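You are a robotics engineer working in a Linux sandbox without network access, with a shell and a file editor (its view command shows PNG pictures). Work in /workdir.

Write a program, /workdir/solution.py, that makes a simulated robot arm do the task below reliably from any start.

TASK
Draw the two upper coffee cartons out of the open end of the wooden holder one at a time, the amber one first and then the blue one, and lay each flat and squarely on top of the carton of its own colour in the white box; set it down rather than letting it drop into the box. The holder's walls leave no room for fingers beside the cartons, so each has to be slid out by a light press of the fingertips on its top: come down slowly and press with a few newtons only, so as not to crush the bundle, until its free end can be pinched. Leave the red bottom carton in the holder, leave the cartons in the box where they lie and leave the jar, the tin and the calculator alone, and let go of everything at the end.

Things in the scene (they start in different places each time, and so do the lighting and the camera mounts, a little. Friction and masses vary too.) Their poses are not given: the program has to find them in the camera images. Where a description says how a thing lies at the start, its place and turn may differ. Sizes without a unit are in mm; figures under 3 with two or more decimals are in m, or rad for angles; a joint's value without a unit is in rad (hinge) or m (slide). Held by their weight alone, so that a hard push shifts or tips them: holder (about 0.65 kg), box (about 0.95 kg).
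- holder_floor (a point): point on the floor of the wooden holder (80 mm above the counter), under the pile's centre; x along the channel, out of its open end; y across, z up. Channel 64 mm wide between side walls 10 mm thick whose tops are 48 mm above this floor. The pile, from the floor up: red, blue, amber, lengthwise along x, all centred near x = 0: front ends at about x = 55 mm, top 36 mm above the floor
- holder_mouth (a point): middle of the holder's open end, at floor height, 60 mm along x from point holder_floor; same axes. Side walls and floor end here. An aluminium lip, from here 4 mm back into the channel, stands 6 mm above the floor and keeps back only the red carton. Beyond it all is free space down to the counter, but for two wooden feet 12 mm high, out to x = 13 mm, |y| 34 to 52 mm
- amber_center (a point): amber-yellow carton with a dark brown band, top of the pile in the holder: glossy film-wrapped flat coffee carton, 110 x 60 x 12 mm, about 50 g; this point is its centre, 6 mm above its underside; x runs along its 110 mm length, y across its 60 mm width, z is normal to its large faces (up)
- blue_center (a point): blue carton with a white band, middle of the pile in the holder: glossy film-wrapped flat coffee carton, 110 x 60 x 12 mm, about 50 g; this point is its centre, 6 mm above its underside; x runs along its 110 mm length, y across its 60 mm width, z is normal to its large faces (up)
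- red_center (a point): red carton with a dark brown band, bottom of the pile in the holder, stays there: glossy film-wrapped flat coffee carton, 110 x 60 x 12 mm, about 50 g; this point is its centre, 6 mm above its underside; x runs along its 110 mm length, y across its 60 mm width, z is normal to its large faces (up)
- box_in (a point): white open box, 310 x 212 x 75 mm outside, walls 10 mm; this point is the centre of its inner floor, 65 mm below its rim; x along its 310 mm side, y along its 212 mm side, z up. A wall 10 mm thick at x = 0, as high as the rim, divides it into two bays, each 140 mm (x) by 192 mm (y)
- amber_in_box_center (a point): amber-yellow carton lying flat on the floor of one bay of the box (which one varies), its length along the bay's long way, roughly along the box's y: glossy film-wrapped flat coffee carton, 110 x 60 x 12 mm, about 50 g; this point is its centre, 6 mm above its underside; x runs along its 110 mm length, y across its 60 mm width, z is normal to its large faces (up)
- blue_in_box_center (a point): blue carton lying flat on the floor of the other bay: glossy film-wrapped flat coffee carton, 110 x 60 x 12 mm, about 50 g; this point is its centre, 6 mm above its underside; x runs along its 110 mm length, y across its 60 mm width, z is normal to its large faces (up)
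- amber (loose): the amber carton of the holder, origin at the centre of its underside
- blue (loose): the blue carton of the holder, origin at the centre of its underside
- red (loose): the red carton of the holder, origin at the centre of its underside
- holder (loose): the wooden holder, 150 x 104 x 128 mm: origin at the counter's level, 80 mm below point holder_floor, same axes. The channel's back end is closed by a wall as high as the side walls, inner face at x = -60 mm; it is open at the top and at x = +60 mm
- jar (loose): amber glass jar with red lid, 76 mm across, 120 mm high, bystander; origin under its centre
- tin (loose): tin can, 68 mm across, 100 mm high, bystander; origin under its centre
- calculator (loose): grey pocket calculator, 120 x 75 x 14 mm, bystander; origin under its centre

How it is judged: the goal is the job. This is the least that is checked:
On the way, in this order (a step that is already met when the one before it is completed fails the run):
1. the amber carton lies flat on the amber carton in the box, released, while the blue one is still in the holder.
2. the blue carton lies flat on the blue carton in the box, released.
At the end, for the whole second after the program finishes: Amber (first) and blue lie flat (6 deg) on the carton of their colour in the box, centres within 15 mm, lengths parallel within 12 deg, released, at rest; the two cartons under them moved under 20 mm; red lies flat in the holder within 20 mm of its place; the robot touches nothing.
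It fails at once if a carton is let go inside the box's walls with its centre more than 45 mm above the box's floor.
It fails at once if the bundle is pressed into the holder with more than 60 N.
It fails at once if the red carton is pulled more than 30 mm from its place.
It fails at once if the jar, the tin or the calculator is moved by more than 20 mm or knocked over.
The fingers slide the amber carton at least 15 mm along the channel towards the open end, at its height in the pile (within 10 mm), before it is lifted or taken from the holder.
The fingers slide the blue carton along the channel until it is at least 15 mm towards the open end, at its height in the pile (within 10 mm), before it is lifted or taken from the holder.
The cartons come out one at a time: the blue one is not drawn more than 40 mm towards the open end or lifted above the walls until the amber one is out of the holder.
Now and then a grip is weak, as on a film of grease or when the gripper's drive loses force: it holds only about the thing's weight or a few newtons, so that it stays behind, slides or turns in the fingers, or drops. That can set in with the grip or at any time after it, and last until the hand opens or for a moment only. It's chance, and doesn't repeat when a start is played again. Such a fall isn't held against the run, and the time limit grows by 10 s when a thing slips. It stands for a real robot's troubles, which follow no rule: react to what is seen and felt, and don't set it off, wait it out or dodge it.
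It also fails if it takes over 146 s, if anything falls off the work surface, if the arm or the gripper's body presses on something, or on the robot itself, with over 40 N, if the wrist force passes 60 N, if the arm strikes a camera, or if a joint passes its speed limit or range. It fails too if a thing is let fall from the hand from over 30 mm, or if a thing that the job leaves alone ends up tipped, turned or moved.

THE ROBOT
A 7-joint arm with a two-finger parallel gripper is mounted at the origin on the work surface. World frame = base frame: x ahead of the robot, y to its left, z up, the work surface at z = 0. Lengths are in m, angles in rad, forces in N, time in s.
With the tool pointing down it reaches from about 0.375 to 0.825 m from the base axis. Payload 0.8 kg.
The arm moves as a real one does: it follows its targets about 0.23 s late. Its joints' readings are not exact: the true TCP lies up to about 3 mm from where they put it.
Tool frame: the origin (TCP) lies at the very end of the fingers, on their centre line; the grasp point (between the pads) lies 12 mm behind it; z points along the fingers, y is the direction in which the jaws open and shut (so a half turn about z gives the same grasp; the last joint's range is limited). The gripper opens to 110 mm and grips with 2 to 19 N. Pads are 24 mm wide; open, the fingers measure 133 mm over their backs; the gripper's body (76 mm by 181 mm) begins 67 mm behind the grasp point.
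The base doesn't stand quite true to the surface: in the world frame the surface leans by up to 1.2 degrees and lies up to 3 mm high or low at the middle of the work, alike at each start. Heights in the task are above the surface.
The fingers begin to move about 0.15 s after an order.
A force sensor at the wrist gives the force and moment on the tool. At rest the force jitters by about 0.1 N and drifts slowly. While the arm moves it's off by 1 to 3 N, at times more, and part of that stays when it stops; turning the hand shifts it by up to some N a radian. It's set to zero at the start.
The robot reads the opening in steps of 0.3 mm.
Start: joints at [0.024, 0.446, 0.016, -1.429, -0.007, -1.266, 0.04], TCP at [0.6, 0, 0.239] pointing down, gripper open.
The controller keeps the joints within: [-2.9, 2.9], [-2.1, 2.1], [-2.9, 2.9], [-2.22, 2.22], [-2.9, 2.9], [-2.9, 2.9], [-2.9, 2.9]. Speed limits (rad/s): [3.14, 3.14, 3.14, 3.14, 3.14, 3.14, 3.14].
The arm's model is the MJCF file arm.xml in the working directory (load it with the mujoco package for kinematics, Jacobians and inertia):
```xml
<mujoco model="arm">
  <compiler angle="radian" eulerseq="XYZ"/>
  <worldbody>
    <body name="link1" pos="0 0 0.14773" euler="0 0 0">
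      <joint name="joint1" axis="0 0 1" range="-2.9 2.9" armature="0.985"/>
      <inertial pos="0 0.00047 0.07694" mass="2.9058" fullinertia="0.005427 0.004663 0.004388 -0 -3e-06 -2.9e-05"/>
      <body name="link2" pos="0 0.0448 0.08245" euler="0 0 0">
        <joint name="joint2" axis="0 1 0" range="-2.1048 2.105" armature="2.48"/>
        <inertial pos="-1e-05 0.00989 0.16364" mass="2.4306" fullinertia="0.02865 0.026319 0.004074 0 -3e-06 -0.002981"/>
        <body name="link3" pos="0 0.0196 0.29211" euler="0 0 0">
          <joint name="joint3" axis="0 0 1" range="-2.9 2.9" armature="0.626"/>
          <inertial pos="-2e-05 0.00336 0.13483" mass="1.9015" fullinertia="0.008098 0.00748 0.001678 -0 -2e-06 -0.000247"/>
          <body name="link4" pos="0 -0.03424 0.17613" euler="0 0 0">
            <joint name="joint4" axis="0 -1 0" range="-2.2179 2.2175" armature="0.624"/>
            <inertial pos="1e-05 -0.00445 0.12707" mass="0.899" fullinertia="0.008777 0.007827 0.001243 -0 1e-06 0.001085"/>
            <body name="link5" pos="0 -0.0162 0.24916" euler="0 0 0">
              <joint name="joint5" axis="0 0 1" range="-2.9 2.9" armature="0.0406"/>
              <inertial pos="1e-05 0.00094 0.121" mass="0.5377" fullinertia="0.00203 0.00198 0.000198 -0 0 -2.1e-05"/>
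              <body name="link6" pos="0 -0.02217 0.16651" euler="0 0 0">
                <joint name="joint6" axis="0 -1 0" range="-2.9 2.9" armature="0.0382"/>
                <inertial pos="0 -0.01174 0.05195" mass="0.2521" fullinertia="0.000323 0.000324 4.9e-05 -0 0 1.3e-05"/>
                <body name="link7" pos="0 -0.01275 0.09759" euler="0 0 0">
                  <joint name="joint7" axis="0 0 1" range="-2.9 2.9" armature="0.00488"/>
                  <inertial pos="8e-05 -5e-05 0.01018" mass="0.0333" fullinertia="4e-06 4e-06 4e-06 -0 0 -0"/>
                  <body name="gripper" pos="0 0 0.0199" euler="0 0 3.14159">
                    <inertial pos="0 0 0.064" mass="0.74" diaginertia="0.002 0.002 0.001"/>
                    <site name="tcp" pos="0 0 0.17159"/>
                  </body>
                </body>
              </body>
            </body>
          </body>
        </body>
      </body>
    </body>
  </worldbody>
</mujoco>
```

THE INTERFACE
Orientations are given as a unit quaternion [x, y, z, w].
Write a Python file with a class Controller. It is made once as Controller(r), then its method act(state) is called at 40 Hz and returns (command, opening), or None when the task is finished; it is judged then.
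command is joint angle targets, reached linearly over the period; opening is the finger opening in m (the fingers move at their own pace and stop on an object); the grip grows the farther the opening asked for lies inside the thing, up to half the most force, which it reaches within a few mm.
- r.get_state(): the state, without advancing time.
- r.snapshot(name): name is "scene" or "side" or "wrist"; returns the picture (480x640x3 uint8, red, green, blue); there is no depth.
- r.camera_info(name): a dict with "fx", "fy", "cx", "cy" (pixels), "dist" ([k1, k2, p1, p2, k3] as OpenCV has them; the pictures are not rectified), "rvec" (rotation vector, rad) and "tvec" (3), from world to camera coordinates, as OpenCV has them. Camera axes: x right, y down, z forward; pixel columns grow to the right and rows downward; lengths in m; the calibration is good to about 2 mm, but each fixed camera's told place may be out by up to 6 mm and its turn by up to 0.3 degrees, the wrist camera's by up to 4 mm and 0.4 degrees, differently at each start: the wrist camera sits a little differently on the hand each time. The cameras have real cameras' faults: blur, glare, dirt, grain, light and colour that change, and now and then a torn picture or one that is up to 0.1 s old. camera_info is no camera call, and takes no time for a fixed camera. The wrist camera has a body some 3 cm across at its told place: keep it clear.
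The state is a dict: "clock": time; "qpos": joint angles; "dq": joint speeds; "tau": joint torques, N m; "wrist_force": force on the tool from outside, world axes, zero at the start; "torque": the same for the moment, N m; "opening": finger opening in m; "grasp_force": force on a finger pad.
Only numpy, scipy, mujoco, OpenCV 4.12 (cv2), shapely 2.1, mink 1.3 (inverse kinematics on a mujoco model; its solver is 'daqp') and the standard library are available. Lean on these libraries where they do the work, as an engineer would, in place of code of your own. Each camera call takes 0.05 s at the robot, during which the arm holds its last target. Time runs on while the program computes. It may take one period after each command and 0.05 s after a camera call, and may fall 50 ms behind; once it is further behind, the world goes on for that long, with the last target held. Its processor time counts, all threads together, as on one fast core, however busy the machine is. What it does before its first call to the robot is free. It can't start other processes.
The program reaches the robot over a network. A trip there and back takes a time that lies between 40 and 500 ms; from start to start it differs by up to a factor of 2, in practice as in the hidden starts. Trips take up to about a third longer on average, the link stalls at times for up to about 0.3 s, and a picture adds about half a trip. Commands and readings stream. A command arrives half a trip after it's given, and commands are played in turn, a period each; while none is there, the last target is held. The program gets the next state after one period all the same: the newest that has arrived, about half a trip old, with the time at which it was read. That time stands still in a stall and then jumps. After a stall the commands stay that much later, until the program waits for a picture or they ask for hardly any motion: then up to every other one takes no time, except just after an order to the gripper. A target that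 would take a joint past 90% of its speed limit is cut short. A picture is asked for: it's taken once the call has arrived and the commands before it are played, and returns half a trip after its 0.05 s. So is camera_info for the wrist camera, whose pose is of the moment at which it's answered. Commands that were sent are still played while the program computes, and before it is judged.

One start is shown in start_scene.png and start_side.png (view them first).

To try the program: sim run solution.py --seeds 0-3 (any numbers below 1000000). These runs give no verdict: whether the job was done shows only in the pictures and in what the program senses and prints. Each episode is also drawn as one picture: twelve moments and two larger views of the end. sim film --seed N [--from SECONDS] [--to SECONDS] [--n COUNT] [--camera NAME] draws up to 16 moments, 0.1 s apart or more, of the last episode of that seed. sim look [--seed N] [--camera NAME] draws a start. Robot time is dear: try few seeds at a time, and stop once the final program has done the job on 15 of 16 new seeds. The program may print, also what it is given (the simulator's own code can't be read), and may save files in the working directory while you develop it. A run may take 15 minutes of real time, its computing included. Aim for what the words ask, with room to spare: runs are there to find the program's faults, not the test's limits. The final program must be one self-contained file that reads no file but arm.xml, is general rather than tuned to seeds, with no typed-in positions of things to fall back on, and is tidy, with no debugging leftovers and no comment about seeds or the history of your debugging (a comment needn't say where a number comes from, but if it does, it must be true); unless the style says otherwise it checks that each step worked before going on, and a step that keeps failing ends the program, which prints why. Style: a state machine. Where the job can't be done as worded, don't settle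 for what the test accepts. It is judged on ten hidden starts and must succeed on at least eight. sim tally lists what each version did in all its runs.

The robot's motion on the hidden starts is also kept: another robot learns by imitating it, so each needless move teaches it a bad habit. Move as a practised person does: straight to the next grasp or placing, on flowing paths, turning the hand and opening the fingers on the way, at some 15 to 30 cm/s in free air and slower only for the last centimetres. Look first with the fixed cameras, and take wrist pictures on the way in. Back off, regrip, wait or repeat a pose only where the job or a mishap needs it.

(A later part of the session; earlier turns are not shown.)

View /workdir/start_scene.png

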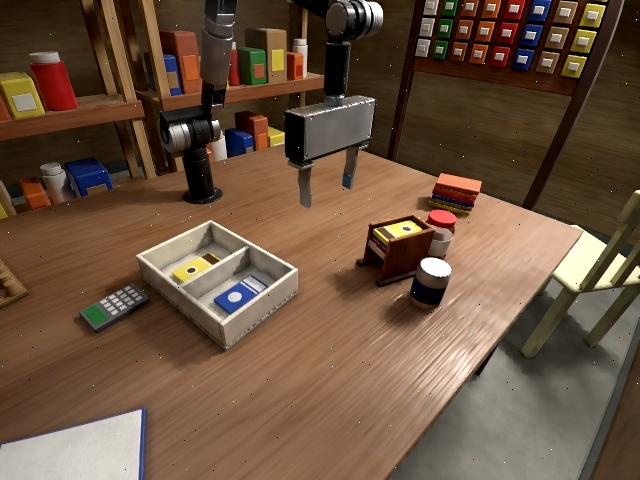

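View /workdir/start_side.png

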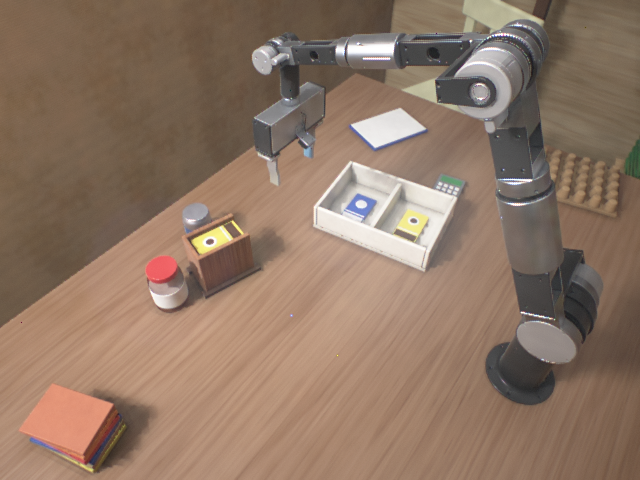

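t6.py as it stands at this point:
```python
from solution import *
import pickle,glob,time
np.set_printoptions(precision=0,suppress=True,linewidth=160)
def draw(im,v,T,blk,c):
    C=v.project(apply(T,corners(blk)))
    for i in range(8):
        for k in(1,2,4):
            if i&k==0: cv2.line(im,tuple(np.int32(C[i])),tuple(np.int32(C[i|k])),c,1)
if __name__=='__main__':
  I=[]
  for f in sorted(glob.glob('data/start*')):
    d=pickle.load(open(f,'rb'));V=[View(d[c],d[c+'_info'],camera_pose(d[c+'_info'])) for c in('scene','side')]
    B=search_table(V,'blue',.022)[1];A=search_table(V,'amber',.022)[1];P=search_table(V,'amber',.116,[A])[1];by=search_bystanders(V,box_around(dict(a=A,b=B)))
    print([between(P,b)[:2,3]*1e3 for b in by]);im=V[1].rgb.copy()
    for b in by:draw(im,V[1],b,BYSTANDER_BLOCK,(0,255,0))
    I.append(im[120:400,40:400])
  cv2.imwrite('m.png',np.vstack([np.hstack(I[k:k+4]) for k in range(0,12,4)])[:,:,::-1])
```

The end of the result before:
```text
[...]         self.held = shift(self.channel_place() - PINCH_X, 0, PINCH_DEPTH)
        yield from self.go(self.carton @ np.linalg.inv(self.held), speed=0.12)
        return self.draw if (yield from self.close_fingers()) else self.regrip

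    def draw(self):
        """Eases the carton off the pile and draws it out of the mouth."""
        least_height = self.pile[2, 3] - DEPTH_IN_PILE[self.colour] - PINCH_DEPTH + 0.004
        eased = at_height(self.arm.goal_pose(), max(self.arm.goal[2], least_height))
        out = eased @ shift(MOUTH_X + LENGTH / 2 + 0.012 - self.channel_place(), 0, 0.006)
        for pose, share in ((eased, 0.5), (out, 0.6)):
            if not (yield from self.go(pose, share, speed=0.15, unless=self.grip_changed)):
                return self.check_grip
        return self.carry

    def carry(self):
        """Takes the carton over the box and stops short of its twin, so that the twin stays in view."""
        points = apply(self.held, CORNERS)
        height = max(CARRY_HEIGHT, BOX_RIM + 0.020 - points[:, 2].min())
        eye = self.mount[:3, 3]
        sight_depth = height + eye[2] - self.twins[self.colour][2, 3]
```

```bash
cd /workdir && sed -n 900,1075p solution.py; cat mkdev.py; cat endv.py; sim tally | tail -40
```

```text
        sight_depth = height + eye[2] - self.twins[self.colour][2, 3]
        hidden_to = np.max(eye[0] + (points[:, 0] - eye[0]) * sight_depth / (eye[2] - points[:, 2]))
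        short = max(0.0, hidden_to + 0.045 - levelled(self.held)[1][0, 3])
        lowest = apply(self.arm.goal_pose(), points)[:, 2].min()
        if not (yield from self.rise(height, 0.3 if lowest > BOX_RIM + 0.010 else 0.75, unless=self.grip_changed)):
            return self.check_grip
        if not (yield from self.go(at_height(self.placing()[0] @ shift(-short), height), unless=self.grip_changed)):
            return self.check_grip
        return self.aim

    def aim(self):
        """Looks at the twin and at how the carton sits in the fingers."""
        view = yield from self.look()
        if not self.gripping():
            return self.find_loose
        self.measure_held(view)
        twin = locate(view, self.colour, self.twins[self.colour])
        if twin is not None:
            self.twins[self.colour] = twin
            self.aimed_at.add(self.colour)
        elif self.colour not in self.aimed_at and self.visits[self.colour, "aim"] == 1:
            return self.carry
        self.sight_box(view)
        return self.set_down if abs(heading(self.placing()[0]) - self.arm.goal[3]) < 1.0 else self.carry

    def set_down(self):
        """Lowers the carton until its twin bears it."""
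        place, self.letting_go, clearance = self.placing()
        if clearance < -0.004:
            raise Failure("the box's walls leave no room for the fingers beside its twin")
        first, *arc = [place @ offset @ shift(z=0.003) for offset in way_down(self.held)]
        over = at_height(first, max(first[2, 3], self.arm.goal[2] - 0.020))
        blocked = self.blocked()
        for pose, share, speed in ((over, 0.5, 0.25), (first, 0.9, 0.13 if clearance > 0.001 else 0.04)):
            if not (yield from self.go(pose, share, speed, unless=lambda: self.grip_changed() or blocked())):
                return self.carry if blocked() and self.gripping() else self.check_grip
        for pose in arc:
            if not (yield from self.go(pose, 0.6, 0.06, unless=lambda: not self.gripping())):
                return self.find_loose
        free = []

        def touching():
            near, force = self.hand()[2, 3] < place[2, 3] + 0.0035, self.state["wrist_force"][2]
            if not near or not free:
                free.append(force)
            return force > np.median(free[-16:]) + (1.3 if near else 7.0) or not self.gripping()

        touched = yield from self.creep_down(touching, 0.0018, place[2, 3] - 0.008)
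        if not self.gripping():
            return self.find_loose
        if self.hand()[2, 3] > place[2, 3] + 0.012 or not touched:
            yield from self.arm.brake()
            return self.carry
        return self.release

    def release(self):
        """Lets go, rises out of the box and checks the stack."""
        self.arm.opening = self.letting_go
        yield from self.wait(0.2)
        expected = at_height(self.arm.goal_pose() @ levelled(self.held)[1], self.twins[self.colour][2, 3] + THICK)
        self.arm.move(at_height(self.arm.goal_pose(), BOX_RIM + 0.035))
        self.carton = yield from self.look(lambda view: locate(view, self.colour, expected))
        return self.next_carton() if self.carton is not None and self.stacked() else self.find_loose

    def next_carton(self):
        if self.colour == "blue":
            return None
        self.colour, self.carton = "blue", self.pile @ shift(z=-THICK)
        return self.approach

    # ------------------------------------------------------------ states after a mishap

    def check_grip(self):
        """The grip has weakened or let go: sees what became of the carton."""
        view = yield from self.look()
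        if not self.gripping():
            return self.find_loose
        self.measure_held(view)
        place = self.channel_place()
        if not self.gripping_firmly():
            if place < LAST_BORNE_X:
                return self.regrip
            if place < LENGTH - 0.005 and not self.visits[self.colour, "put_back"]:
                return self.put_back
        if np.isfinite(place):
            return self.draw
        return self.set_down if self.previous == self.set_down else self.carry

    def put_back(self):
        """Pushes a weakly held carton back until the pile bears it, so that it can be taken afresh."""
        pinch = self.pile @ shift(PINCH_X, between(self.pile, self.hand())[1, 3],
                                  0.002 - DEPTH_IN_PILE[self.colour] - PINCH_DEPTH)
        pinch = frame(pinch[:3, 3], self.arm.goal[3])
        yield from self.go(at_height(self.arm.goal_pose(), pinch[2, 3] + 0.003), share=0.3, speed=0.1)
        yield from self.go(pinch, speed=0.1)
        return self.check_grip

    def regrip(self):
        """Lets go of a carton that the pile still bears."""
        self.arm.opening = WIDE
        yield from self.wait(0.3)
        return self.inspect

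    def find_loose(self):
        """Finds a carton that is out of the hand: roughly with all cameras, then from above it."""
        yield from self.rise(CARRY_HEIGHT, share=1.0)
        self.arm.opening = WIDE
        views = [(yield from self.look())] + self.fixed_views()
        _, self.carton = self.silhouettes(views).search()
        if self.channel_place() < MOUTH_X and self.visits[self.colour, "find_loose"] < 3:
            return self.inspect

        vantage = frame((*self.carton[:2, 3], SEARCH_HEIGHT), self.arm.goal[3]) @ shift(-0.035)
        self.arm.move(vantage)
        close = yield from self.look()
        pixels, pose = self.silhouettes(views + [close]).search(hint=self.carton)
        if pixels < 1500 or np.linalg.norm(pose[:2, 3] - self.carton[:2, 3]) > 0.06:
            return self.find_loose
        self.carton = sharpen(close, self.colour, pose)
        if self.colour in self.aimed_at and self.stacked():
            return self.next_carton()
        self.sight_box(close)
        return self.pick_up

    def surroundings(self):
        """Poses and blocks of what the hand must keep clear of, and of what a fallen carton may lie on."""
        holder = self.pile @ shift(z=-PILE_TOP)
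        obstacles = ([(self.box, wall) for wall in BOX_WALLS] + [(holder, block) for block in HOLDER_BLOCKS]
                     + [(place, BYSTANDER_BLOCK) for place in (self.jar, self.tin)])
        counter = min(holder[2, 3], self.box[2, 3], apply(self.carton, CORNERS)[:, 2].min())
        grounds = [(shift(z=counter), ((-2, 2), (-2, 2), (-1, 0))), (self.box, BOX_OUTLINE[:2] + ((0, BOX_FLOOR - 0.002),))]
        for colour, twin in self.twins.items():
            on_top = THICK if (colour, self.colour) == ("amber", "blue") else 0.0
            grounds.append((twin, CARTON_BLOCK[:2] + ((-THICK, on_top - 0.002),)))
        return obstacles, grounds

    def pick_up(self):
        """Pinches a fallen carton across its width where there is room for the hand."""
        plan = plan_grasp(self.carton, *self.surroundings(), self.arm.goal[3])
        if plan is None:
            return self.nudge
        grasp, self.arm.opening, clearance = plan
        above = grasp @ shift(z=max(0.04, (CARRY_HEIGHT - grasp[2, 3]) / grasp[2, 2]))
        yield from self.go(above, share=0.9)
        blocked = self.blocked()
        clear = yield from self.go(grasp @ shift(z=0.012), 0.8, 0.1 if clearance > 0.008 else 0.03, blocked)
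        clear = clear and (yield from self.go(grasp, 1.0, 0.025, blocked))
        if clear and (yield from self.close_fingers()):
            self.held = between(grasp, self.carton)
            yield from self.go(above, share=0.6, speed=0.15)
            return self.carry
        self.arm.opening = plan[1]
        yield from self.wait(0.3)
        yield from self.go(above, share=0.9, speed=0.15)
        return self.find_loose

    def nudge(self):
        """Drags a fallen carton sideways, away from what leaves no room for a finger."""
        obstacles, _ = self.surroundings()
        top = self.carton if self.carton[2, 2] > 0 else self.carton @ TURNED_OVER
        if top[2, 2] < 0.85:
            raise Failure("it has fallen where the fingers cannot get around it")
        spot = frame(top[:3, 3], self.arm.goal[3] + wrap(heading(top) - self.arm.goal[3], np.pi))
        spot = spot @ shift(z=0.012 * np.sqrt(1 - top[2, 2] ** 2))
        room = lambda way: min(distance(apply(shift(*way) @ top, CORNERS), *obstacle) for obstacle in obstacles)
        way = max((0.016 * spot[:3, 1], -0.016 * spot[:3, 1]), key=room)
        self.arm.opening = SHUT
        yield from self.go(at_height(spot, CARRY_HEIGHT))
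        if (yield from self.land_fingertips(spot, way, 0.004)):
            yield from self.drag(way)
        return self.find_loose
import sys
src=open('solution.py').read()
extra=open(sys.argv[1]).read() if len(sys.argv)>1 else ''
open('dev.py','w').write(src+'''
import pickle,time,os
class Spy:
    def __init__(s,r,c): s.r=r;s.c=c;s.pics=[]
    def get_state(s): return s.r.get_state()
    def camera_info(s,n): return s.r.camera_info(n)
    def snapshot(s,n):
        im=s.r.snapshot(n);c=s.c;st=s.r.get_state()
        s.pics.append(dict(name=n,im=im,st=st,tag=c.tag,colour=c.colour,hand=c.arm.hand(st['qpos']),info=s.r.camera_info(n) if n!='wrist' else c.wrist_info,mount=getattr(c,'mount',None),pile=c.pile,carton=c.carton,held=c.held,box=c.box,twins=dict(c.twins)));return im
Base=Controller
class Controller(Base):
    def __init__(s,r):
        s.tag='';s.log=[];s.id=str(int(time.time()*1000)%10**8)+'_'+str(np.random.default_rng().integers(100));print('id',s.id);s.trace=[]
        super().__init__(Spy(r,s))
    def act(s,st):
        out=super().act(st)
        s.log.append(dict(st,tag=s.tag,colour=s.colour,cmd=s.arm.target(),hand=s.arm.hand(st['qpos']),oc=s.arm.opening))
        if out is None:
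            s.tag='end';s.fixed_views()
            print(' '.join(s.trace));pickle.dump((s.log,s.robot.pics),open(f'/workdir/data/run_{s.id}.pkl','wb'))
        return s.inject(out) if out else out
    def note(s,n):
        c=lambda T:(s.arm.coordinates(T)*[1e3,1e3,1e3,57.3,57.3,57.3]).round(1).tolist()
        if n=='pinch':s.trace.append('(x%.1f y%.1f)'%tuple(between(s.pile,s.carton)[:2,3]*1e3))
        if n=='set_down':p=s.placing();s.trace.append('(swing %.0f aside %.0f open %.0f clear %.1f yaw %.0f)'%(np.degrees(levelled(s.held)[0]),1e3*between(s.twins[s.colour],p[0])[1,3],p[1]*1e3,p[2]*1e3,np.degrees(heading(p[0]))))
        if n in('pick_up','nudge'):s.trace.append(str(c(s.carton)))
    def next_carton(s):
        print(s.colour,'stack',(s.arm.coordinates(between(s.twins[s.colour],s.carton))*[1e3,1e3,1e3,57.3,57.3,57.3]).round(1).tolist());return super().next_carton()
    def inject(s,out): return out
def _w(n):
    f=getattr(Base,n)
    def g(s,*a):
        s.tag=n;s.note(n);s.trace.append(f"{n}@{s.state['clock']:.1f}")
        try: return (yield from f(s,*a))
        except Failure: raise
        except Exception:
            import traceback;print(traceback.format_exc());raise Failure('CRASH')
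    g.__name__=n;setattr(Controller,n,g)
for n in [k for k,v in vars(Base).items() if k in 'inspect draw nudge survey approach press slide pinch carry aim set_down release diagnose check_grip lay_down put_back find_loose pick_up regrip inspect lift flip rest topple return_to_holder'.split()]: _w(n)
'''+extra)
from t6 import *
import sys,re
exec(open('t7.py').read().split('for id in')[0])
ids=re.findall(r'seed (\d+): .*\n.*\n.*\n +id (\S+)',open(sys.argv[1]).read())
for seed,id in ids:
    L,P=pickle.load(open(f'data/run_{id}.pkl','rb'));A=[mk(p) for p in P[:2]];B=[mk(p) for p in P[-2:]];p=P[-1];by=search_bystanders(A,box_around(p['twins']))
    out=[]
    for n,T,w in(('holder',p['pile']@shift(-.06,-.05,-.105),12),('box',p['box']@shift(z=.05),0),('jar',by[0]@shift(z=.07),26),('tin',by[1]@shift(z=.06),24)):
        pts=[T[:3,3]] if w else [c for c in apply(T,[(-.155,-.106,0),(.155,-.106,0),(-.155,.106,0),(.155,.106,0)])];w=w or 14;r=[]
        for c in pts:
            x,y=A[1].project(c).astype(int);a,b=[cv2.cvtColor(v[1].rgb,cv2.COLOR_RGB2GRAY)[y-w:y+w,x-w:x+w].astype(np.float32) for v in(A,B)]
            try: cc,W=cv2.findTransformECC(a,b,np.eye(2,3,dtype=np.float32),cv2.MOTION_TRANSLATION);r.append((cc,np.hypot(*W[:,2])*2.1))
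            except Exception: r.append((0,99))
        cc,dd=max(r);out.append(f'{n} {dd:.1f}mm({cc:.2f})')
    F=[2*l['grasp_force'] for l in L if l['tag'] in('press','slide','inspect') and l['opening']<.01]
    print(seed,*out,'press max %.1f'%max(F))
    W=[q for q in P if q['name']=='wrist'][-1];im=np.hstack([cv2.resize(P[-1]['im'][90:400,100:513],(640,480)),W['im']]);cv2.putText(im,seed,(5,40),0,1.3,(0,255,0),3);I.append(im)
I+=[I[0]*0]*(-len(I)%2);cv2.imwrite('m.png',cv2.resize(np.vstack([np.hstack(I[k:k+2]) for k in range(0,len(I),2)])[:,:,::-1],None,fx=.75,fy=.75,interpolation=cv2.INTER_AREA))
version 1, probe.py: 12 runs, on seeds 0-11; peak wrist force 0 N, highest fall 0 mm, largest shift of a thing to be left alone 0 mm
version 2, exp1.py: 2 runs, on seeds 4-5; peak wrist force 18 N, highest fall 0 mm, largest shift of a thing to be left alone 15 mm
version 3, dev.py: 4 runs, on seeds 0-3; peak wrist force 16 N, highest fall 0 mm, largest shift of a thing to be left alone 1 mm
version 4, dev.py: 4 runs, on seeds 6-9; peak wrist force 11 N, highest fall 27 mm, largest shift of a thing to be left alone 1 mm
version 5, dev.py: 2 runs, on seeds 10-11; peak wrist force 6 N, highest fall 67 mm, largest shift of a thing to be left alone 3 mm
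version 6, dev.py: 4 runs, on seeds 20-23; peak wrist force 20 N, highest fall 47 mm, largest shift of a thing to be left alone 2 mm
version 7, dev.py: 4 runs, on seeds 20-21,24-25; peak wrist force 13 N, highest fall 93 mm, largest shift of a thing to be left alone 2 mm
version 8, dev.py: 4 runs, on seeds 20,108,111,114; peak wrist force 13 N, highest fall 0 mm, largest shift of a thing to be left alone 0 mm
The program as it stands hasn't run.
```

```bash
cd /workdir && cat out.txt | head -60; cat lat.py; cat sh2.py; ls data | tail -8
```

```text
seed 20: ran (41.37 s, 1.18 s of it while the program computed)
  peaks (forces smoothed over 0.04 s; joint_speed as a share of its limit): {'wrist_N': 9.1, 'joint_speed': 0.72}
  printed:
    id 19883791_24
    amber stack [-0.2, -1.4, 13.2, 179.8, -0.0, 0.0]
    blue stack [-1.3, 1.2, 15.0, -179.8, 0.0, -0.0]
    Both cartons are stacked in the box.
    survey@0.0 approach@2.6 press@5.1 slide@7.0 inspect@8.2 (x41.5 y1.5) pinch@10.0 draw@11.6 carry@12.4 aim@13.7 (swing 0 aside 0 open 72 clear 17.9 yaw -106) set_down@14.7 release@17.9 approach@19.8 press@22.8 slide@24.9 inspect@26.1 (x42.2 y0.1) pinch@27.9 draw@29.6 carry@30.3 aim@32.8 (swing 0 aside 0 open 72 clear 8.3 yaw 65) set_down@33.8 release@36.8
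seed 108: ran (44.26 s, 1.4 s of it while the program computed)
  peaks (forces smoothed over 0.04 s; joint_speed as a share of its limit): {'wrist_N': 8.72, 'joint_speed': 0.72}
  printed:
    id 19883608_0
    amber stack [-1.9, -0.5, 15.1, 179.5, 0.0, -0.0]
    blue stack [-1.6, -0.9, 13.3, 180.0, -0.0, -0.0]
    Both cartons are stacked in the box.
    survey@0.0 approach@3.1 press@5.8 slide@7.8 inspect@8.9 (x41.0 y1.4) pinch@10.9 draw@12.6 carry@13.4 aim@15.2 (swing 0 aside 0 open 72 clear 9.8 yaw -61) set_down@16.3 release@19.2 approach@21.2 press@24.9 slide@27.1 inspect@28.2 (x41.0 y1.0) pinch@30.2 draw@32.0 carry@32.8 aim@34.1 (swing 0 aside 0 open 72 clear 19.3 yaw -78) set_down@35.3 release@39.0
seed 111: ran (38.75 s, 1.31 s of it while the program computed)
  peaks (forces smoothed over 0.04 s; joint_speed as a share of its limit): {'wrist_N': 12.69, 'joint_speed': 0.71}
  printed:
    id 19883534_73
    amber stack [-0.9, -1.5, 14.9, 179.6, -0.0, -0.0]
    blue stack [-0.1, -1.4, 13.0, 179.8, 0.0, 0.0]
    Both cartons are stacked in the box.
    survey@0.0 approach@2.4 press@5.1 slide@8.7 inspect@9.8 (x38.8 y0.0) pinch@11.5 draw@13.0 carry@13.7 aim@14.7 (swing 0 aside 0 open 72 clear 19.1 yaw -103) set_down@15.5 release@18.1 approach@19.9 press@22.4 slide@24.6 inspect@25.7 (x40.2 y0.1) pinch@27.4 draw@29.0 carry@29.8 aim@30.5 (swing 0 aside -0 open 72 clear 13.2 yaw -119) set_down@31.4 release@34.5
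seed 114: ran (43.84 s, 1.16 s of it while the program computed)
  peaks (forces smoothed over 0.04 s; joint_speed as a share of its limit): {'wrist_N': 9.98, 'joint_speed': 0.71}
  printed:
    id 19883534_25
    amber stack [-1.6, -1.5, 15.0, 179.7, 0.0, 0.0]
    blue stack [-1.8, 1.4, 13.9, 179.8, 0.0, -0.0]
    Both cartons are stacked in the box.
    survey@0.0 approach@2.4 press@5.5 slide@8.8 inspect@10.0 (x40.3 y0.6) pinch@11.8 draw@13.3 carry@14.1 aim@15.2 (swing 0 aside 0 open 72 clear 19.9 yaw -88) set_down@16.1 release@18.8 approach@20.7 press@23.6 slide@25.7 inspect@27.0 (x41.5 y0.7) pinch@28.8 draw@30.4 carry@31.2 aim@34.4 (swing 0 aside 0 open 72 clear 7.7 yaw 70) set_down@35.3 release@39.3
seed 20 drawn, picture: /workdir/pics/film_36_20.png
seed 108 drawn, picture: /workdir/pics/film_36_108.png
seed 111 drawn, picture: /workdir/pics/film_36_111.png
seed 114 drawn, picture: /workdir/pics/film_36_114.png
4 run
from t6 import *
import sys
np.set_printoptions(precision=1)
L,P=pickle.load(open(glob.glob(f'data/run_{sys.argv[1]}*')[0],'rb'));pile=P[-1]['pile'];F0=None
for l in L[::3]:
    T=between(pile,l['hand']);c=between(pile,frame(l['cmd'][:3],l['cmd'][3]))
    if l['tag'] in('pinch','draw','carry','aim') and T[0,3]<.19 and T[2,3]<.02 and (l['tag']!='pinch' or l['opening']<.085):
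        F=pile[:3,:3].T@l['wrist_force']
        print(l['colour'],l['tag'],f"{l['clock']:.2f} o {l['opening']*1e3:.1f}",T[:3,3]*1e3,round(np.degrees(heading(T)),1),c[:3,3]*1e3,F)
for p in P:
    if p['tag'] in('inspect','release') or 1:
        if p['carton'] is not None and p['tag']in('inspect','aim'): print(p['tag'],between(pile,p['carton'])[:3,3]*1e3,np.degrees(heading(between(pile,p['carton']))).round(1))
from t6 import *
import sys
exec(open('t7.py').read().split('for id in')[0])
for id in sys.argv[2:]:
    L,P=pickle.load(open(glob.glob(f'data/run_{id}*')[0],'rb'))
    J=[i for i,p in enumerate(P) if p['tag'] in('find_loose','check_grip')]
    for i in eval('J['+sys.argv[1]+']'):
        p=P[i];v=mk(p);im=v.rgb.copy()
        if p['name']=='wrist' and P[i-1]['name']=='side' and i+1<len(P) and P[i+1]['carton'] is not None: draw(im,v,P[i+1]['carton'],CARTON_BLOCK,(255,0,0))
        cv2.putText(im,f"{id} {p['tag']} {p['st']['clock']:.1f}",(5,20),0,.6,(0,255,0),2);I.append(im)
I+=[I[0]*0]*(-len(I)%4);cv2.imwrite('m.png',cv2.resize(np.vstack([np.hstack(I[k:k+4]) for k in range(0,len(I),4)])[:,:,::-1],None,fx=.78,fy=.78,interpolation=cv2.INTER_AREA))
start_1799216144284_3e91.pkl
start_1799216145083_2300.pkl
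start_1799216145647_3359.pkl
start_1799216149576_9f3f.pkl
start_1799216152804_a4d8.pkl
start_1799216153341_c88c.pkl
start_1799216154001_a0de.pkl
start_1799216157098_3476.pkl
```

```bash
cd /workdir && python lat.py 19883608_0; echo; python lat.py 19883534_73 | head -40
```

```text
amber pinch 12.43 o 84.4 [76.7  1.8 -9.4] 0.6 [ 77.    1.8 -10. ] [ 1.4  1.  -0.1]
amber pinch 12.52 o 73.4 [76.7  1.9 -9.6] 0.6 [ 77.    1.8 -10. ] [1.5 0.9 0.1]
amber pinch 12.59 o 63.0 [76.7  1.8 -9.7] 0.6 [ 77.    1.8 -10. ] [1.4 1.  0.2]
amber draw 12.67 o 59.9 [76.7  1.9 -9.8] 0.6 [ 77.    1.8 -10. ] [1.6 0.9 0.7]
amber draw 12.74 o 59.9 [76.7  1.9 -9.8] 0.6 [77.   1.8 -9.2] [1.5 0.9 0.6]
amber draw 12.82 o 59.9 [76.7  1.9 -9.8] 0.6 [77.   1.8 -7.8] [1.6 1.  0.6]
amber draw 12.89 o 59.9 [76.7  1.9 -9.8] 0.6 [77.4  1.8 -6.5] [1.6 0.9 0.5]
amber draw 12.97 o 59.9 [76.7  1.9 -9.8] 0.6 [79.8  1.8 -5.8] [1.6 0.7 0.5]
amber draw 13.04 o 59.9 [76.7  1.9 -9.8] 0.6 [85.3  1.9 -5.5] [1.6 0.7 0.5]
amber draw 13.11 o 59.9 [76.7  1.9 -9.9] 0.6 [93.9  2.  -4.9] [1.3 0.6 1.6]
amber draw 13.19 o 59.9 [76.7  1.9 -9.8] 0.6 [105.1   2.1  -4.1] [1.3 0.6 1.8]
amber draw 13.26 o 59.9 [76.7  1.9 -9.8] 0.6 [117.8   2.2  -3.2] [1.  0.6 1.7]
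amber draw 13.33 o 59.9 [76.8  1.9 -9.8] 0.6 [130.8   2.4  -2.3] [1.1 0.6 1.8]
amber carry 13.42 o 59.9 [76.8  1.9 -9.8] 0.6 [142.6   2.5  -1.4] [1.  0.7 1.7]
amber carry 13.48 o 59.9 [76.9  1.6 -9.8] 0.7 [152.2   2.6   1.1] [1.8 1.6 1.7]
amber carry 13.57 o 59.9 [77.   1.3 -9.8] 0.6 [158.7   2.7   7. ] [0.1 2.9 1.2]
amber carry 13.64 o 59.9 [78.6  0.7 -9.8] 0.7 [162.6   2.3  14.6] [-0.   3.   1.5]
amber carry 13.72 o 59.9 [82.8  0.2 -9.4] 0.7 [165.8   0.8  21. ] [ 0.9  2.5 -1.2]
amber carry 13.78 o 59.9 [88.  -0.  -8.9] 0.7 [170.5  -2.5  23.8] [ 0.7  2.5 -1.3]
amber carry 13.86 o 59.9 [97.9 -0.3 -7.9] 0.7 [178.3  -7.9  24. ] [ 0.3  2.2 -1.1]
amber carry 13.94 o 59.9 [110.2  -0.1  -6.4] 0.7 [189.3 -15.6  24. ] [ 1.   1.9 -1. ]
amber carry 14.01 o 59.9 [120.7   0.2  -5.1] 0.7 [203.5 -25.4  24. ] [ 1.6  0.8 -0.1]
amber carry 14.08 o 59.9 [132.4   0.7  -3.6] 0.7 [220.4 -37.2  24. ] [ 2.1  0.6 -0.8]
amber carry 14.16 o 59.9 [142.8   1.2  -1. ] 0.6 [239.8 -50.7  24. ] [ 1.7  0.7 -0.8]
amber carry 14.24 o 59.9 [151.9   1.6   4. ] 0.6 [261.  -65.4  24. ] [ 2.1  0.8 -1.5]
amber carry 14.32 o 59.9 [157.8   1.7  10. ] 0.7 [283.2 -80.9  24. ] [ 1.9  0.9 -0.7]
amber carry 14.38 o 59.9 [162.1   1.2  15.3] 0.9 [305.8 -96.6  24. ] [ 1.9  1.2 -0.6]
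blue pinch 31.82 o 83.4 [ 77.    1.7 -21.3] 1.1 [ 77.    1.7 -22. ] [ 1.9  0.9 -0.4]
blue pinch 31.90 o 73.4 [ 77.    1.8 -21.5] 1.1 [ 77.    1.7 -22. ] [ 1.7  1.  -0.4]
blue pinch 31.98 o 63.0 [ 77.    1.8 -21.7] 1.1 [ 77.    1.7 -22. ] [ 1.7  0.9 -0.2]
blue draw 32.05 o 59.9 [ 77.    1.7 -21.7] 1.1 [ 77.    1.7 -21.7] [1.8 0.9 0.2]
blue draw 32.11 o 59.9 [ 77.    1.8 -21.7] 1.1 [ 77.    1.7 -20.7] [1.5 0.9 0.2]
blue draw 32.20 o 59.9 [ 77.1   1.8 -21.7] 1.1 [ 77.    1.7 -19.3] [1.6 0.9 0. ]
blue draw 32.27 o 59.9 [ 77.1   1.8 -21.7] 1.1 [ 77.9   1.7 -18.2] [1.6 0.9 0. ]
blue draw 32.35 o 59.9 [ 77.1   1.8 -21.7] 1.1 [ 81.3   1.8 -17.7] [1.6 0.9 0. ]
blue draw 32.42 o 59.9 [ 77.1   1.8 -21.7] 1.1 [ 87.8   1.9 -17.2] [1.4 0.6 1.2]
blue draw 32.50 o 59.9 [ 77.1   1.8 -21.8] 1.1 [ 97.4   2.1 -16.6] [1.5 0.7 1.6]
blue draw 32.58 o 59.9 [ 77.1   1.8 -21.8] 1.1 [109.2   2.3 -15.8] [1.5 0.6 1.3]
blue draw 32.64 o 59.9 [ 77.1   1.8 -21.8] 1.1 [122.2   2.6 -14.8] [1.4 0.6 1.5]
blue draw 32.72 o 59.9 [ 77.1   1.8 -21.8] 1.1 [134.9   2.8 -14. ] [1.4 0.6 1.5]
blue carry 32.80 o 59.9 [ 77.1   1.8 -21.7] 1.1 [146.1   3.  -12.9] [1.4 1.4 1. ]
blue carry 32.86 o 59.9 [ 77.2   1.3 -21.7] 1.1 [154.7   3.2  -8.7] [1.7 1.4 1.1]
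blue carry 32.95 o 59.9 [ 77.5   0.6 -21.7] 1.2 [160.3   3.3  -0.5] [1.  1.3 2.1]
blue carry 33.02 o 59.9 [ 79.6   0.5 -21.6] 1.2 [164.7   3.2   9.8] [0.3 2.5 0.7]
blue carry 33.09 o 59.9 [ 84.    0.1 -21.2] 1.2 [170.7   2.6  18.5] [ 1.   2.  -0.9]
blue carry 33.17 o 59.9 [ 91.5  -0.1 -20.5] 1.2 [180.9   1.6  23.2] [ 0.8  2.6 -1.3]
blue carry 33.24 o 59.9 [101.3  -0.3 -19.4] 1.2 [195.8   0.1  24. ] [ 0.5  2.7 -1.1]
blue carry 33.32 o 59.9 [112.8   0.1 -17.9] 1.2 [214.9  -1.8  24. ] [ 1.4  0.9 -1.2]
blue carry 33.39 o 59.9 [124.8   0.6 -16.6] 1.2 [237.2  -4.   24. ] [ 1.8  0.2 -0.5]
blue carry 33.47 o 59.9 [136.2   1.3 -14.7] 1.1 [261.3  -6.3  24. ] [ 2.   1.5 -1.2]
blue carry 33.55 o 59.9 [146.9   1.8 -10.6] 1.1 [285.8  -8.8  24. ] [ 2.4  0.7 -2.1]
blue carry 33.62 o 59.9 [154.5   2.2  -4.3] 1.1 [309. -11.  24.] [ 1.2  0.8 -1.7]
blue carry 33.70 o 59.9 [160.7   2.6   3.8] 1.2 [329.6 -13.1  24. ] [ 1.1  0.8 -0.6]
blue carry 33.77 o 59.9 [167.4   2.9  11.9] 1.5 [346.2 -14.7  24. ] [ 1.4  0.3 -0.1]
blue carry 33.83 o 59.9 [174.1   2.8  16.8] 1.7 [358.3 -15.9  24. ] [ 0.8  0.7 -1.2]
inspect [24.6  0.  -0. ] -0.0
aim [41.   1.4 -0. ] 0.6
inspect [ 25.   -0.2 -12. ] 0.2
aim [ 41.   1. -12.] 1.1

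amber pinch 12.78 o 81.3 [76.7  0.5 -9.4] 0.7 [77.   0.5 -9.9] [ 2.5 -1.5  0.5]
amber pinch 12.86 o 69.9 [76.7  0.5 -9.6] 0.7 [77.   0.5 -9.9] [ 2.4 -1.8  0.8]
amber pinch 12.93 o 60.5 [76.8  0.5 -9.6] 0.7 [77.   0.5 -9.9] [ 2.3 -1.7  0.4]
amber draw 13.01 o 59.9 [76.8  0.5 -9.7] 0.7 [77.   0.5 -9.7] [ 2.  -2.   1.1]
amber draw 13.08 o 59.9 [76.8  0.5 -9.7] 0.7 [77.   0.5 -8.6] [ 2.  -2.   1.3]
amber draw 13.15 o 59.9 [76.8  0.5 -9.7] 0.7 [77.   0.5 -7.2] [ 1.8 -2.   1.4]
amber draw 13.23 o 59.9 [76.8  0.6 -9.7] 0.7 [77.9  0.5 -6.1] [ 1.8 -2.1  1.6]
amber draw 13.31 o 59.9 [76.8  0.6 -9.7] 0.8 [81.2  0.6 -5.6] [ 1.8 -2.2  1.8]
amber draw 13.38 o 59.9 [76.8  0.6 -9.8] 0.8 [87.7  0.6 -5.2] [ 1.7 -2.4  1.8]
amber draw 13.46 o 59.9 [76.8  0.6 -9.7] 0.8 [97.2  0.8 -4.6] [ 1.7 -2.1  1.6]
amber draw 13.53 o 59.9 [76.8  0.6 -9.7] 0.8 [109.    0.9  -3.8] [ 1.4 -1.7  1.5]
amber draw 13.60 o 59.9 [77.   0.2 -9.7] 0.8 [122.    1.1  -2.9] [ 1.5 -1.   1.9]
amber draw 13.68 o 59.9 [77.4 -0.1 -9.7] 0.7 [135.    1.3  -2. ] [ 0.9 -0.   1.9]
amber carry 13.76 o 59.9 [79.3  0.  -9. ] 0.8 [146.5   1.4  -0.9] [ 1.3 -0.4 -0.9]
amber carry 13.82 o 59.9 [82.5  0.4 -7.9] 0.9 [155.6   1.5   2.7] [ 1.5 -1.2 -0.7]
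amber carry 13.91 o 59.9 [89.4  0.5 -6.6] 0.9 [161.7   1.8   9.4] [ 1.9 -1.2 -0.2]
amber carry 13.98 o 59.9 [98.4  0.5 -5.4] 0.9 [165.8   4.8  16.7] [ 1.7 -0.9 -0.5]
amber carry 14.06 o 59.9 [109.2   0.8  -4.3] 0.8 [169.8  12.5  21.8] [ 1.9 -2.  -0.2]
amber carry 14.13 o 59.9 [121.    1.1  -3.2] 0.8 [175.2  25.2  23.4] [ 2.1 -2.1 -0.4]
amber carry 14.21 o 59.9 [132.8   1.4  -2. ] 0.7 [182.2  41.6  23.4] [ 2.1 -1.2 -0.1]
amber carry 14.28 o 59.9 [143.4   1.8   0.2] 0.7 [189.7  59.4  23.4] [ 2.5 -1.2 -1.1]
amber carry 14.36 o 59.9 [152.2   1.7   4.1] 0.7 [196.9  76.1  23.4] [ 1.9 -1.1  0.1]
amber carry 14.43 o 59.9 [159.6   0.6   8. ] 0.8 [202.5  89.4  23.4] [ 2.6 -2.1 -1. ]
amber carry 14.51 o 59.9 [165.    3.7  12.8] 0.9 [206.1  97.9  23.4] [ 1.9 -1.9 -2.1]
amber carry 14.58 o 59.9 [169.6  13.2  19.2] 1.1 [207.6 101.3  23.4] [ 2.6 -1.3  0.2]
blue pinch 28.87 o 76.8 [ 76.9   0.4 -21.5] 0.3 [ 77.    0.3 -22. ] [ 2.3 -1.   0.5]
blue pinch 28.94 o 66.4 [ 76.9   0.4 -21.6] 0.3 [ 77.    0.3 -22. ] [ 2.2 -1.   0.4]
blue draw 29.02 o 59.9 [ 77.    0.4 -21.7] 0.3 [ 77.    0.3 -21.9] [ 2.2 -1.4  0.8]
blue draw 29.09 o 59.9 [ 77.    0.4 -21.7] 0.3 [ 77.    0.3 -21.1] [ 2.2 -1.3  1.1]
blue draw 29.17 o 59.9 [ 77.    0.4 -21.7] 0.3 [ 77.    0.3 -19.8] [ 2.2 -1.4  1.2]
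blue draw 29.23 o 59.9 [ 77.    0.4 -21.8] 0.3 [ 77.4   0.3 -18.5] [ 2.2 -1.6  1.4]
blue draw 29.32 o 59.9 [ 77.    0.4 -21.8] 0.3 [ 79.8   0.3 -17.8] [ 2.2 -1.6  1.7]
blue draw 29.39 o 59.9 [ 77.    0.4 -21.8] 0.3 [ 85.3   0.3 -17.4] [ 2.3 -1.6  1.8]
blue draw 29.47 o 59.9 [ 77.    0.4 -21.8] 0.3 [ 93.9   0.3 -16.8] [ 2.3 -1.6  1.8]
blue draw 29.53 o 59.9 [ 77.    0.4 -21.8] 0.3 [105.    0.4 -16.1] [ 2.2 -1.6  1.8]
blue draw 29.62 o 59.9 [ 77.1   0.2 -21.8] 0.3 [117.8   0.5 -15.2] [ 1.9 -0.6  1.6]
blue draw 29.69 o 59.9 [ 77.3  -0.4 -21.8] 0.3 [130.8   0.6 -14.3] [ 1.9 -0.4  2.1]
blue carry 29.77 o 59.9 [ 77.9  -0.4 -21.4] 0.3 [142.7   0.6 -13.4] [ 1.2  0.2 -0.2]
blue carry 29.84 o 59.9 [ 80.7  -0.1 -20.2] 0.5 [152.4   0.7 -10.6] [ 1.8 -0.9  0.1]
blue carry 29.92 o 59.9 [ 86.3  -0.  -19.1] 0.5 [159.2   0.7  -3.7] [ 1.7 -1.1 -0.6]
```

```bash
cd /workdir && cat > jd.py <<'E'
from t6 import *
import sys
np.set_printoptions(precision=1,linewidth=200,suppress=True)
L,P=pickle.load(open(glob.glob(f'data/run_{sys.argv[1]}*')[0],'rb'));pile=P[-1]['pile']
print(pile[:3,3],np.degrees(heading(pile)),np.degrees(np.arctan2(pile[1,3],pile[0,3])))
q0=None
for l in L[::2]:
    T=between(pile,l['hand'])
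    if l['colour']=='amber' and l['tag'] in('pinch','draw','carry') and T[0,3]<.15 and T[2,3]<.01:
        if q0 is None:q0=l['qpos']
        print(l['tag'],f"{l['clock']:.2f} o {l['opening']*1e3:.1f}",T[:3,3]*1e3,(l['qpos']-q0)*1e3,pile[:3,:3].T@l['wrist_force'],round(l['grasp_force'],1))
E
python jd.py 19883608_0
```

```text
[0.6 0.1 0.1] -87.18039209837752 11.890664234354047
pinch 12.01 o 90.0 [77.2  1.2  6.1] [0. 0. 0. 0. 0. 0. 0.] [ 2.   1.2 -0.2] 0.0
pinch 12.06 o 90.0 [77.2  1.1  1.6] [ 0.   5.5  0.  -3.  -0.   7.2 -1.2] [1.9 0.7 0. ] 0.0
pinch 12.12 o 90.0 [76.9  1.1 -2.6] [ 0.  10.9  0.4 -5.9  0.  14.2 -2.3] [ 1.5  1.  -0.4] 0.0
pinch 12.17 o 90.0 [76.8  1.1 -5.3] [ 0.  14.3  0.6 -7.6  0.  18.7 -3. ] [ 1.7  0.8 -0.2] 0.0
pinch 12.21 o 90.0 [76.8  1.2 -6.8] [-0.  16.2  0.6 -8.5 -0.  21.5 -3.5] [ 2.   0.7 -0.5] 0.0
pinch 12.27 o 90.0 [76.7  1.4 -8.1] [ 0.  17.9  0.6 -9.3 -0.  24.3 -4. ] [ 1.9  1.1 -0. ] 0.0
pinch 12.31 o 90.0 [76.7  1.6 -8.7] [ 0.  18.7  0.6 -9.6 -0.  25.6 -4.1] [ 1.4  1.3 -0.1] 0.0
pinch 12.36 o 90.0 [76.7  1.7 -9.1] [ 0.  19.2  0.7 -9.8 -0.  26.7 -4.3] [1.1 1.2 0.1] 0.0
pinch 12.42 o 86.2 [76.7  1.8 -9.3] [  0.   19.5   0.6 -10.   -0.   27.6  -4.5] [1.4 1.2 0.2] 0.0
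pinch 12.46 o 81.3 [76.7  1.8 -9.5] [  0.   19.7   0.6 -10.1   0.   27.9  -4.5] [1.4 0.8 0. ] 0.0
pinch 12.52 o 73.4 [76.7  1.9 -9.6] [  0.   19.8   0.7 -10.2  -0.   28.3  -4.6] [1.5 0.9 0.1] 0.0
pinch 12.57 o 66.4 [76.7  1.8 -9.7] [  0.   20.    0.6 -10.3  -0.   28.5  -4.6] [1.6 1.  0.2] 0.0
pinch 12.60 o 61.9 [76.7  1.9 -9.8] [  0.   20.    0.6 -10.3  -0.   28.5  -4.6] [1.5 1.1 0.2] 0.0
draw 12.67 o 59.9 [76.7  1.9 -9.8] [  0.   20.1   0.6 -10.3  -0.   28.6  -4.6] [1.6 0.9 0.7] 9.5
draw 12.71 o 59.9 [76.7  1.9 -9.8] [ -0.   20.1   0.6 -10.3  -0.   28.6  -4.6] [1.5 1.  0.5] 9.5
draw 12.76 o 59.9 [76.7  1.9 -9.8] [  0.   20.1   0.6 -10.3  -0.   28.6  -4.6] [1.6 0.8 0.4] 9.5
draw 12.82 o 59.9 [76.7  1.9 -9.8] [  0.   20.1   0.6 -10.3  -0.   28.6  -4.6] [1.6 1.  0.6] 9.5
draw 12.86 o 59.9 [76.7  1.9 -9.8] [  0.   20.1   0.6 -10.3  -0.   28.6  -4.6] [1.5 0.9 0.5] 9.5
draw 12.91 o 59.9 [76.7  1.9 -9.8] [  0.   20.1   0.6 -10.3  -0.   28.6  -4.6] [1.6 0.9 0.5] 9.5
draw 12.97 o 59.9 [76.7  1.9 -9.8] [  0.   20.1   0.6 -10.3  -0.   28.6  -4.6] [1.6 0.7 0.5] 9.5
draw 13.02 o 59.9 [76.7  1.9 -9.8] [  0.   20.1   0.6 -10.3  -0.   28.6  -4.6] [1.5 0.8 0.6] 9.5
draw 13.07 o 59.9 [76.7  1.9 -9.8] [  0.   20.1   0.6 -10.3  -0.1  28.6  -4.6] [1.3 0.7 0.9] 9.5
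draw 13.11 o 59.9 [76.7  1.9 -9.9] [  0.   20.2   0.7 -10.3  -0.2  28.6  -4.6] [1.3 0.6 1.6] 9.5
draw 13.17 o 59.9 [76.7  1.9 -9.8] [  0.   20.2   0.7 -10.3  -0.2  28.6  -4.6] [1.1 0.6 1.8] 9.5
draw 13.21 o 59.9 [76.7  1.9 -9.8] [  0.   20.2   0.7 -10.3  -0.3  28.6  -4.6] [1.2 0.5 1.8] 9.5
draw 13.26 o 59.9 [76.7  1.9 -9.8] [  0.   20.2   0.7 -10.3  -0.3  28.6  -4.6] [1.  0.6 1.7] 9.5
draw 13.31 o 59.9 [76.7  1.9 -9.8] [  0.   20.2   0.7 -10.3  -0.3  28.6  -4.6] [1.  0.7 1.8] 9.5
draw 13.36 o 59.9 [76.7  1.9 -9.9] [  0.   20.2   0.7 -10.3  -0.4  28.7  -4.6] [1.1 0.7 1.6] 9.5
carry 13.42 o 59.9 [76.8  1.9 -9.8] [  0.   20.2   0.7 -10.3  -0.3  28.6  -4.6] [1.  0.7 1.7] 9.5
carry 13.46 o 59.9 [76.8  1.8 -9.8] [  0.   20.2   0.7 -10.2  -0.5  28.2  -4.6] [1.4 1.4 1.6] 9.5
carry 13.51 o 59.9 [76.9  1.4 -9.8] [  0.   20.2   0.7 -10.2  -0.8  26.8  -4.9] [1.6 1.5 1.9] 9.5
carry 13.57 o 59.9 [77.   1.3 -9.8] [ -0.3  20.2   0.7 -10.1  -0.6  26.3  -4.5] [0.1 2.9 1.2] 9.5
carry 13.60 o 59.9 [77.5  1.1 -9.8] [ -1.   20.2   0.7 -10.1  -0.6  25.5  -5.5] [-0.1  3.1  1.5] 9.5
carry 13.67 o 59.9 [79.7  0.5 -9.7] [ -4.6  20.1   0.8 -10.2  -0.6  23.3 -10.5] [-0.1  3.3  0.8] 9.5
carry 13.72 o 59.9 [82.8  0.2 -9.4] [ -9.6  19.6   0.7 -10.3  -0.7  21.9 -15.8] [ 0.9  2.5 -1.2] 9.5
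carry 13.75 o 59.9 [85.6  0.  -9.2] [-14.2  19.2   0.7 -10.3  -0.7  20.9 -20.5] [ 0.9  2.6 -1.5] 9.5
carry 13.82 o 59.9 [92.6 -0.1 -8.5] [-25.7  18.    0.7 -10.3  -0.7  19.5 -31.8] [ 0.5  3.  -1. ] 9.5
carry 13.86 o 59.9 [97.9 -0.3 -7.9] [-34.5  17.2   0.7 -10.1  -0.7  18.3 -40.4] [ 0.3  2.2 -1.1] 9.5
carry 13.92 o 59.9 [106.3  -0.2  -6.9] [-48.3  16.2   0.7  -8.8  -0.7  16.2 -54.3] [ 1.   1.6 -0.9] 9.5
carry 13.96 o 59.9 [112.8  -0.   -6. ] [-58.9  15.6   0.6  -7.4  -0.8  14.4 -65.1] [ 1.5  1.8 -0.9] 9.5
carry 14.01 o 59.9 [120.7   0.2  -5.1] [-72.   15.2   0.6  -5.5  -0.8  12.4 -78. ] [ 1.6  0.8 -0.1] 9.5
carry 14.06 o 59.9 [128.6   0.5  -4.1] [-84.9  15.    0.6  -3.1  -0.8  10.6 -90.2] [ 2.   1.2 -0.8] 9.5
carry 14.11 o 59.9 [136.1   0.9  -2.9] [ -97.1   14.6    0.6   -0.1   -0.8    7.9 -101.7] [ 1.6  1.  -0.5] 9.5
carry 14.16 o 59.9 [142.8   1.2  -1. ] [-108.1   13.7    0.6    3.5   -0.8    3.8 -112.2] [ 1.7  0.7 -0.8] 9.5
carry 14.21 o 59.9 [148.5   1.4   1.7] [-117.5   11.7    0.6    7.8   -0.8   -2.  -121.3] [ 1.9  1.2 -1.4] 9.5
```

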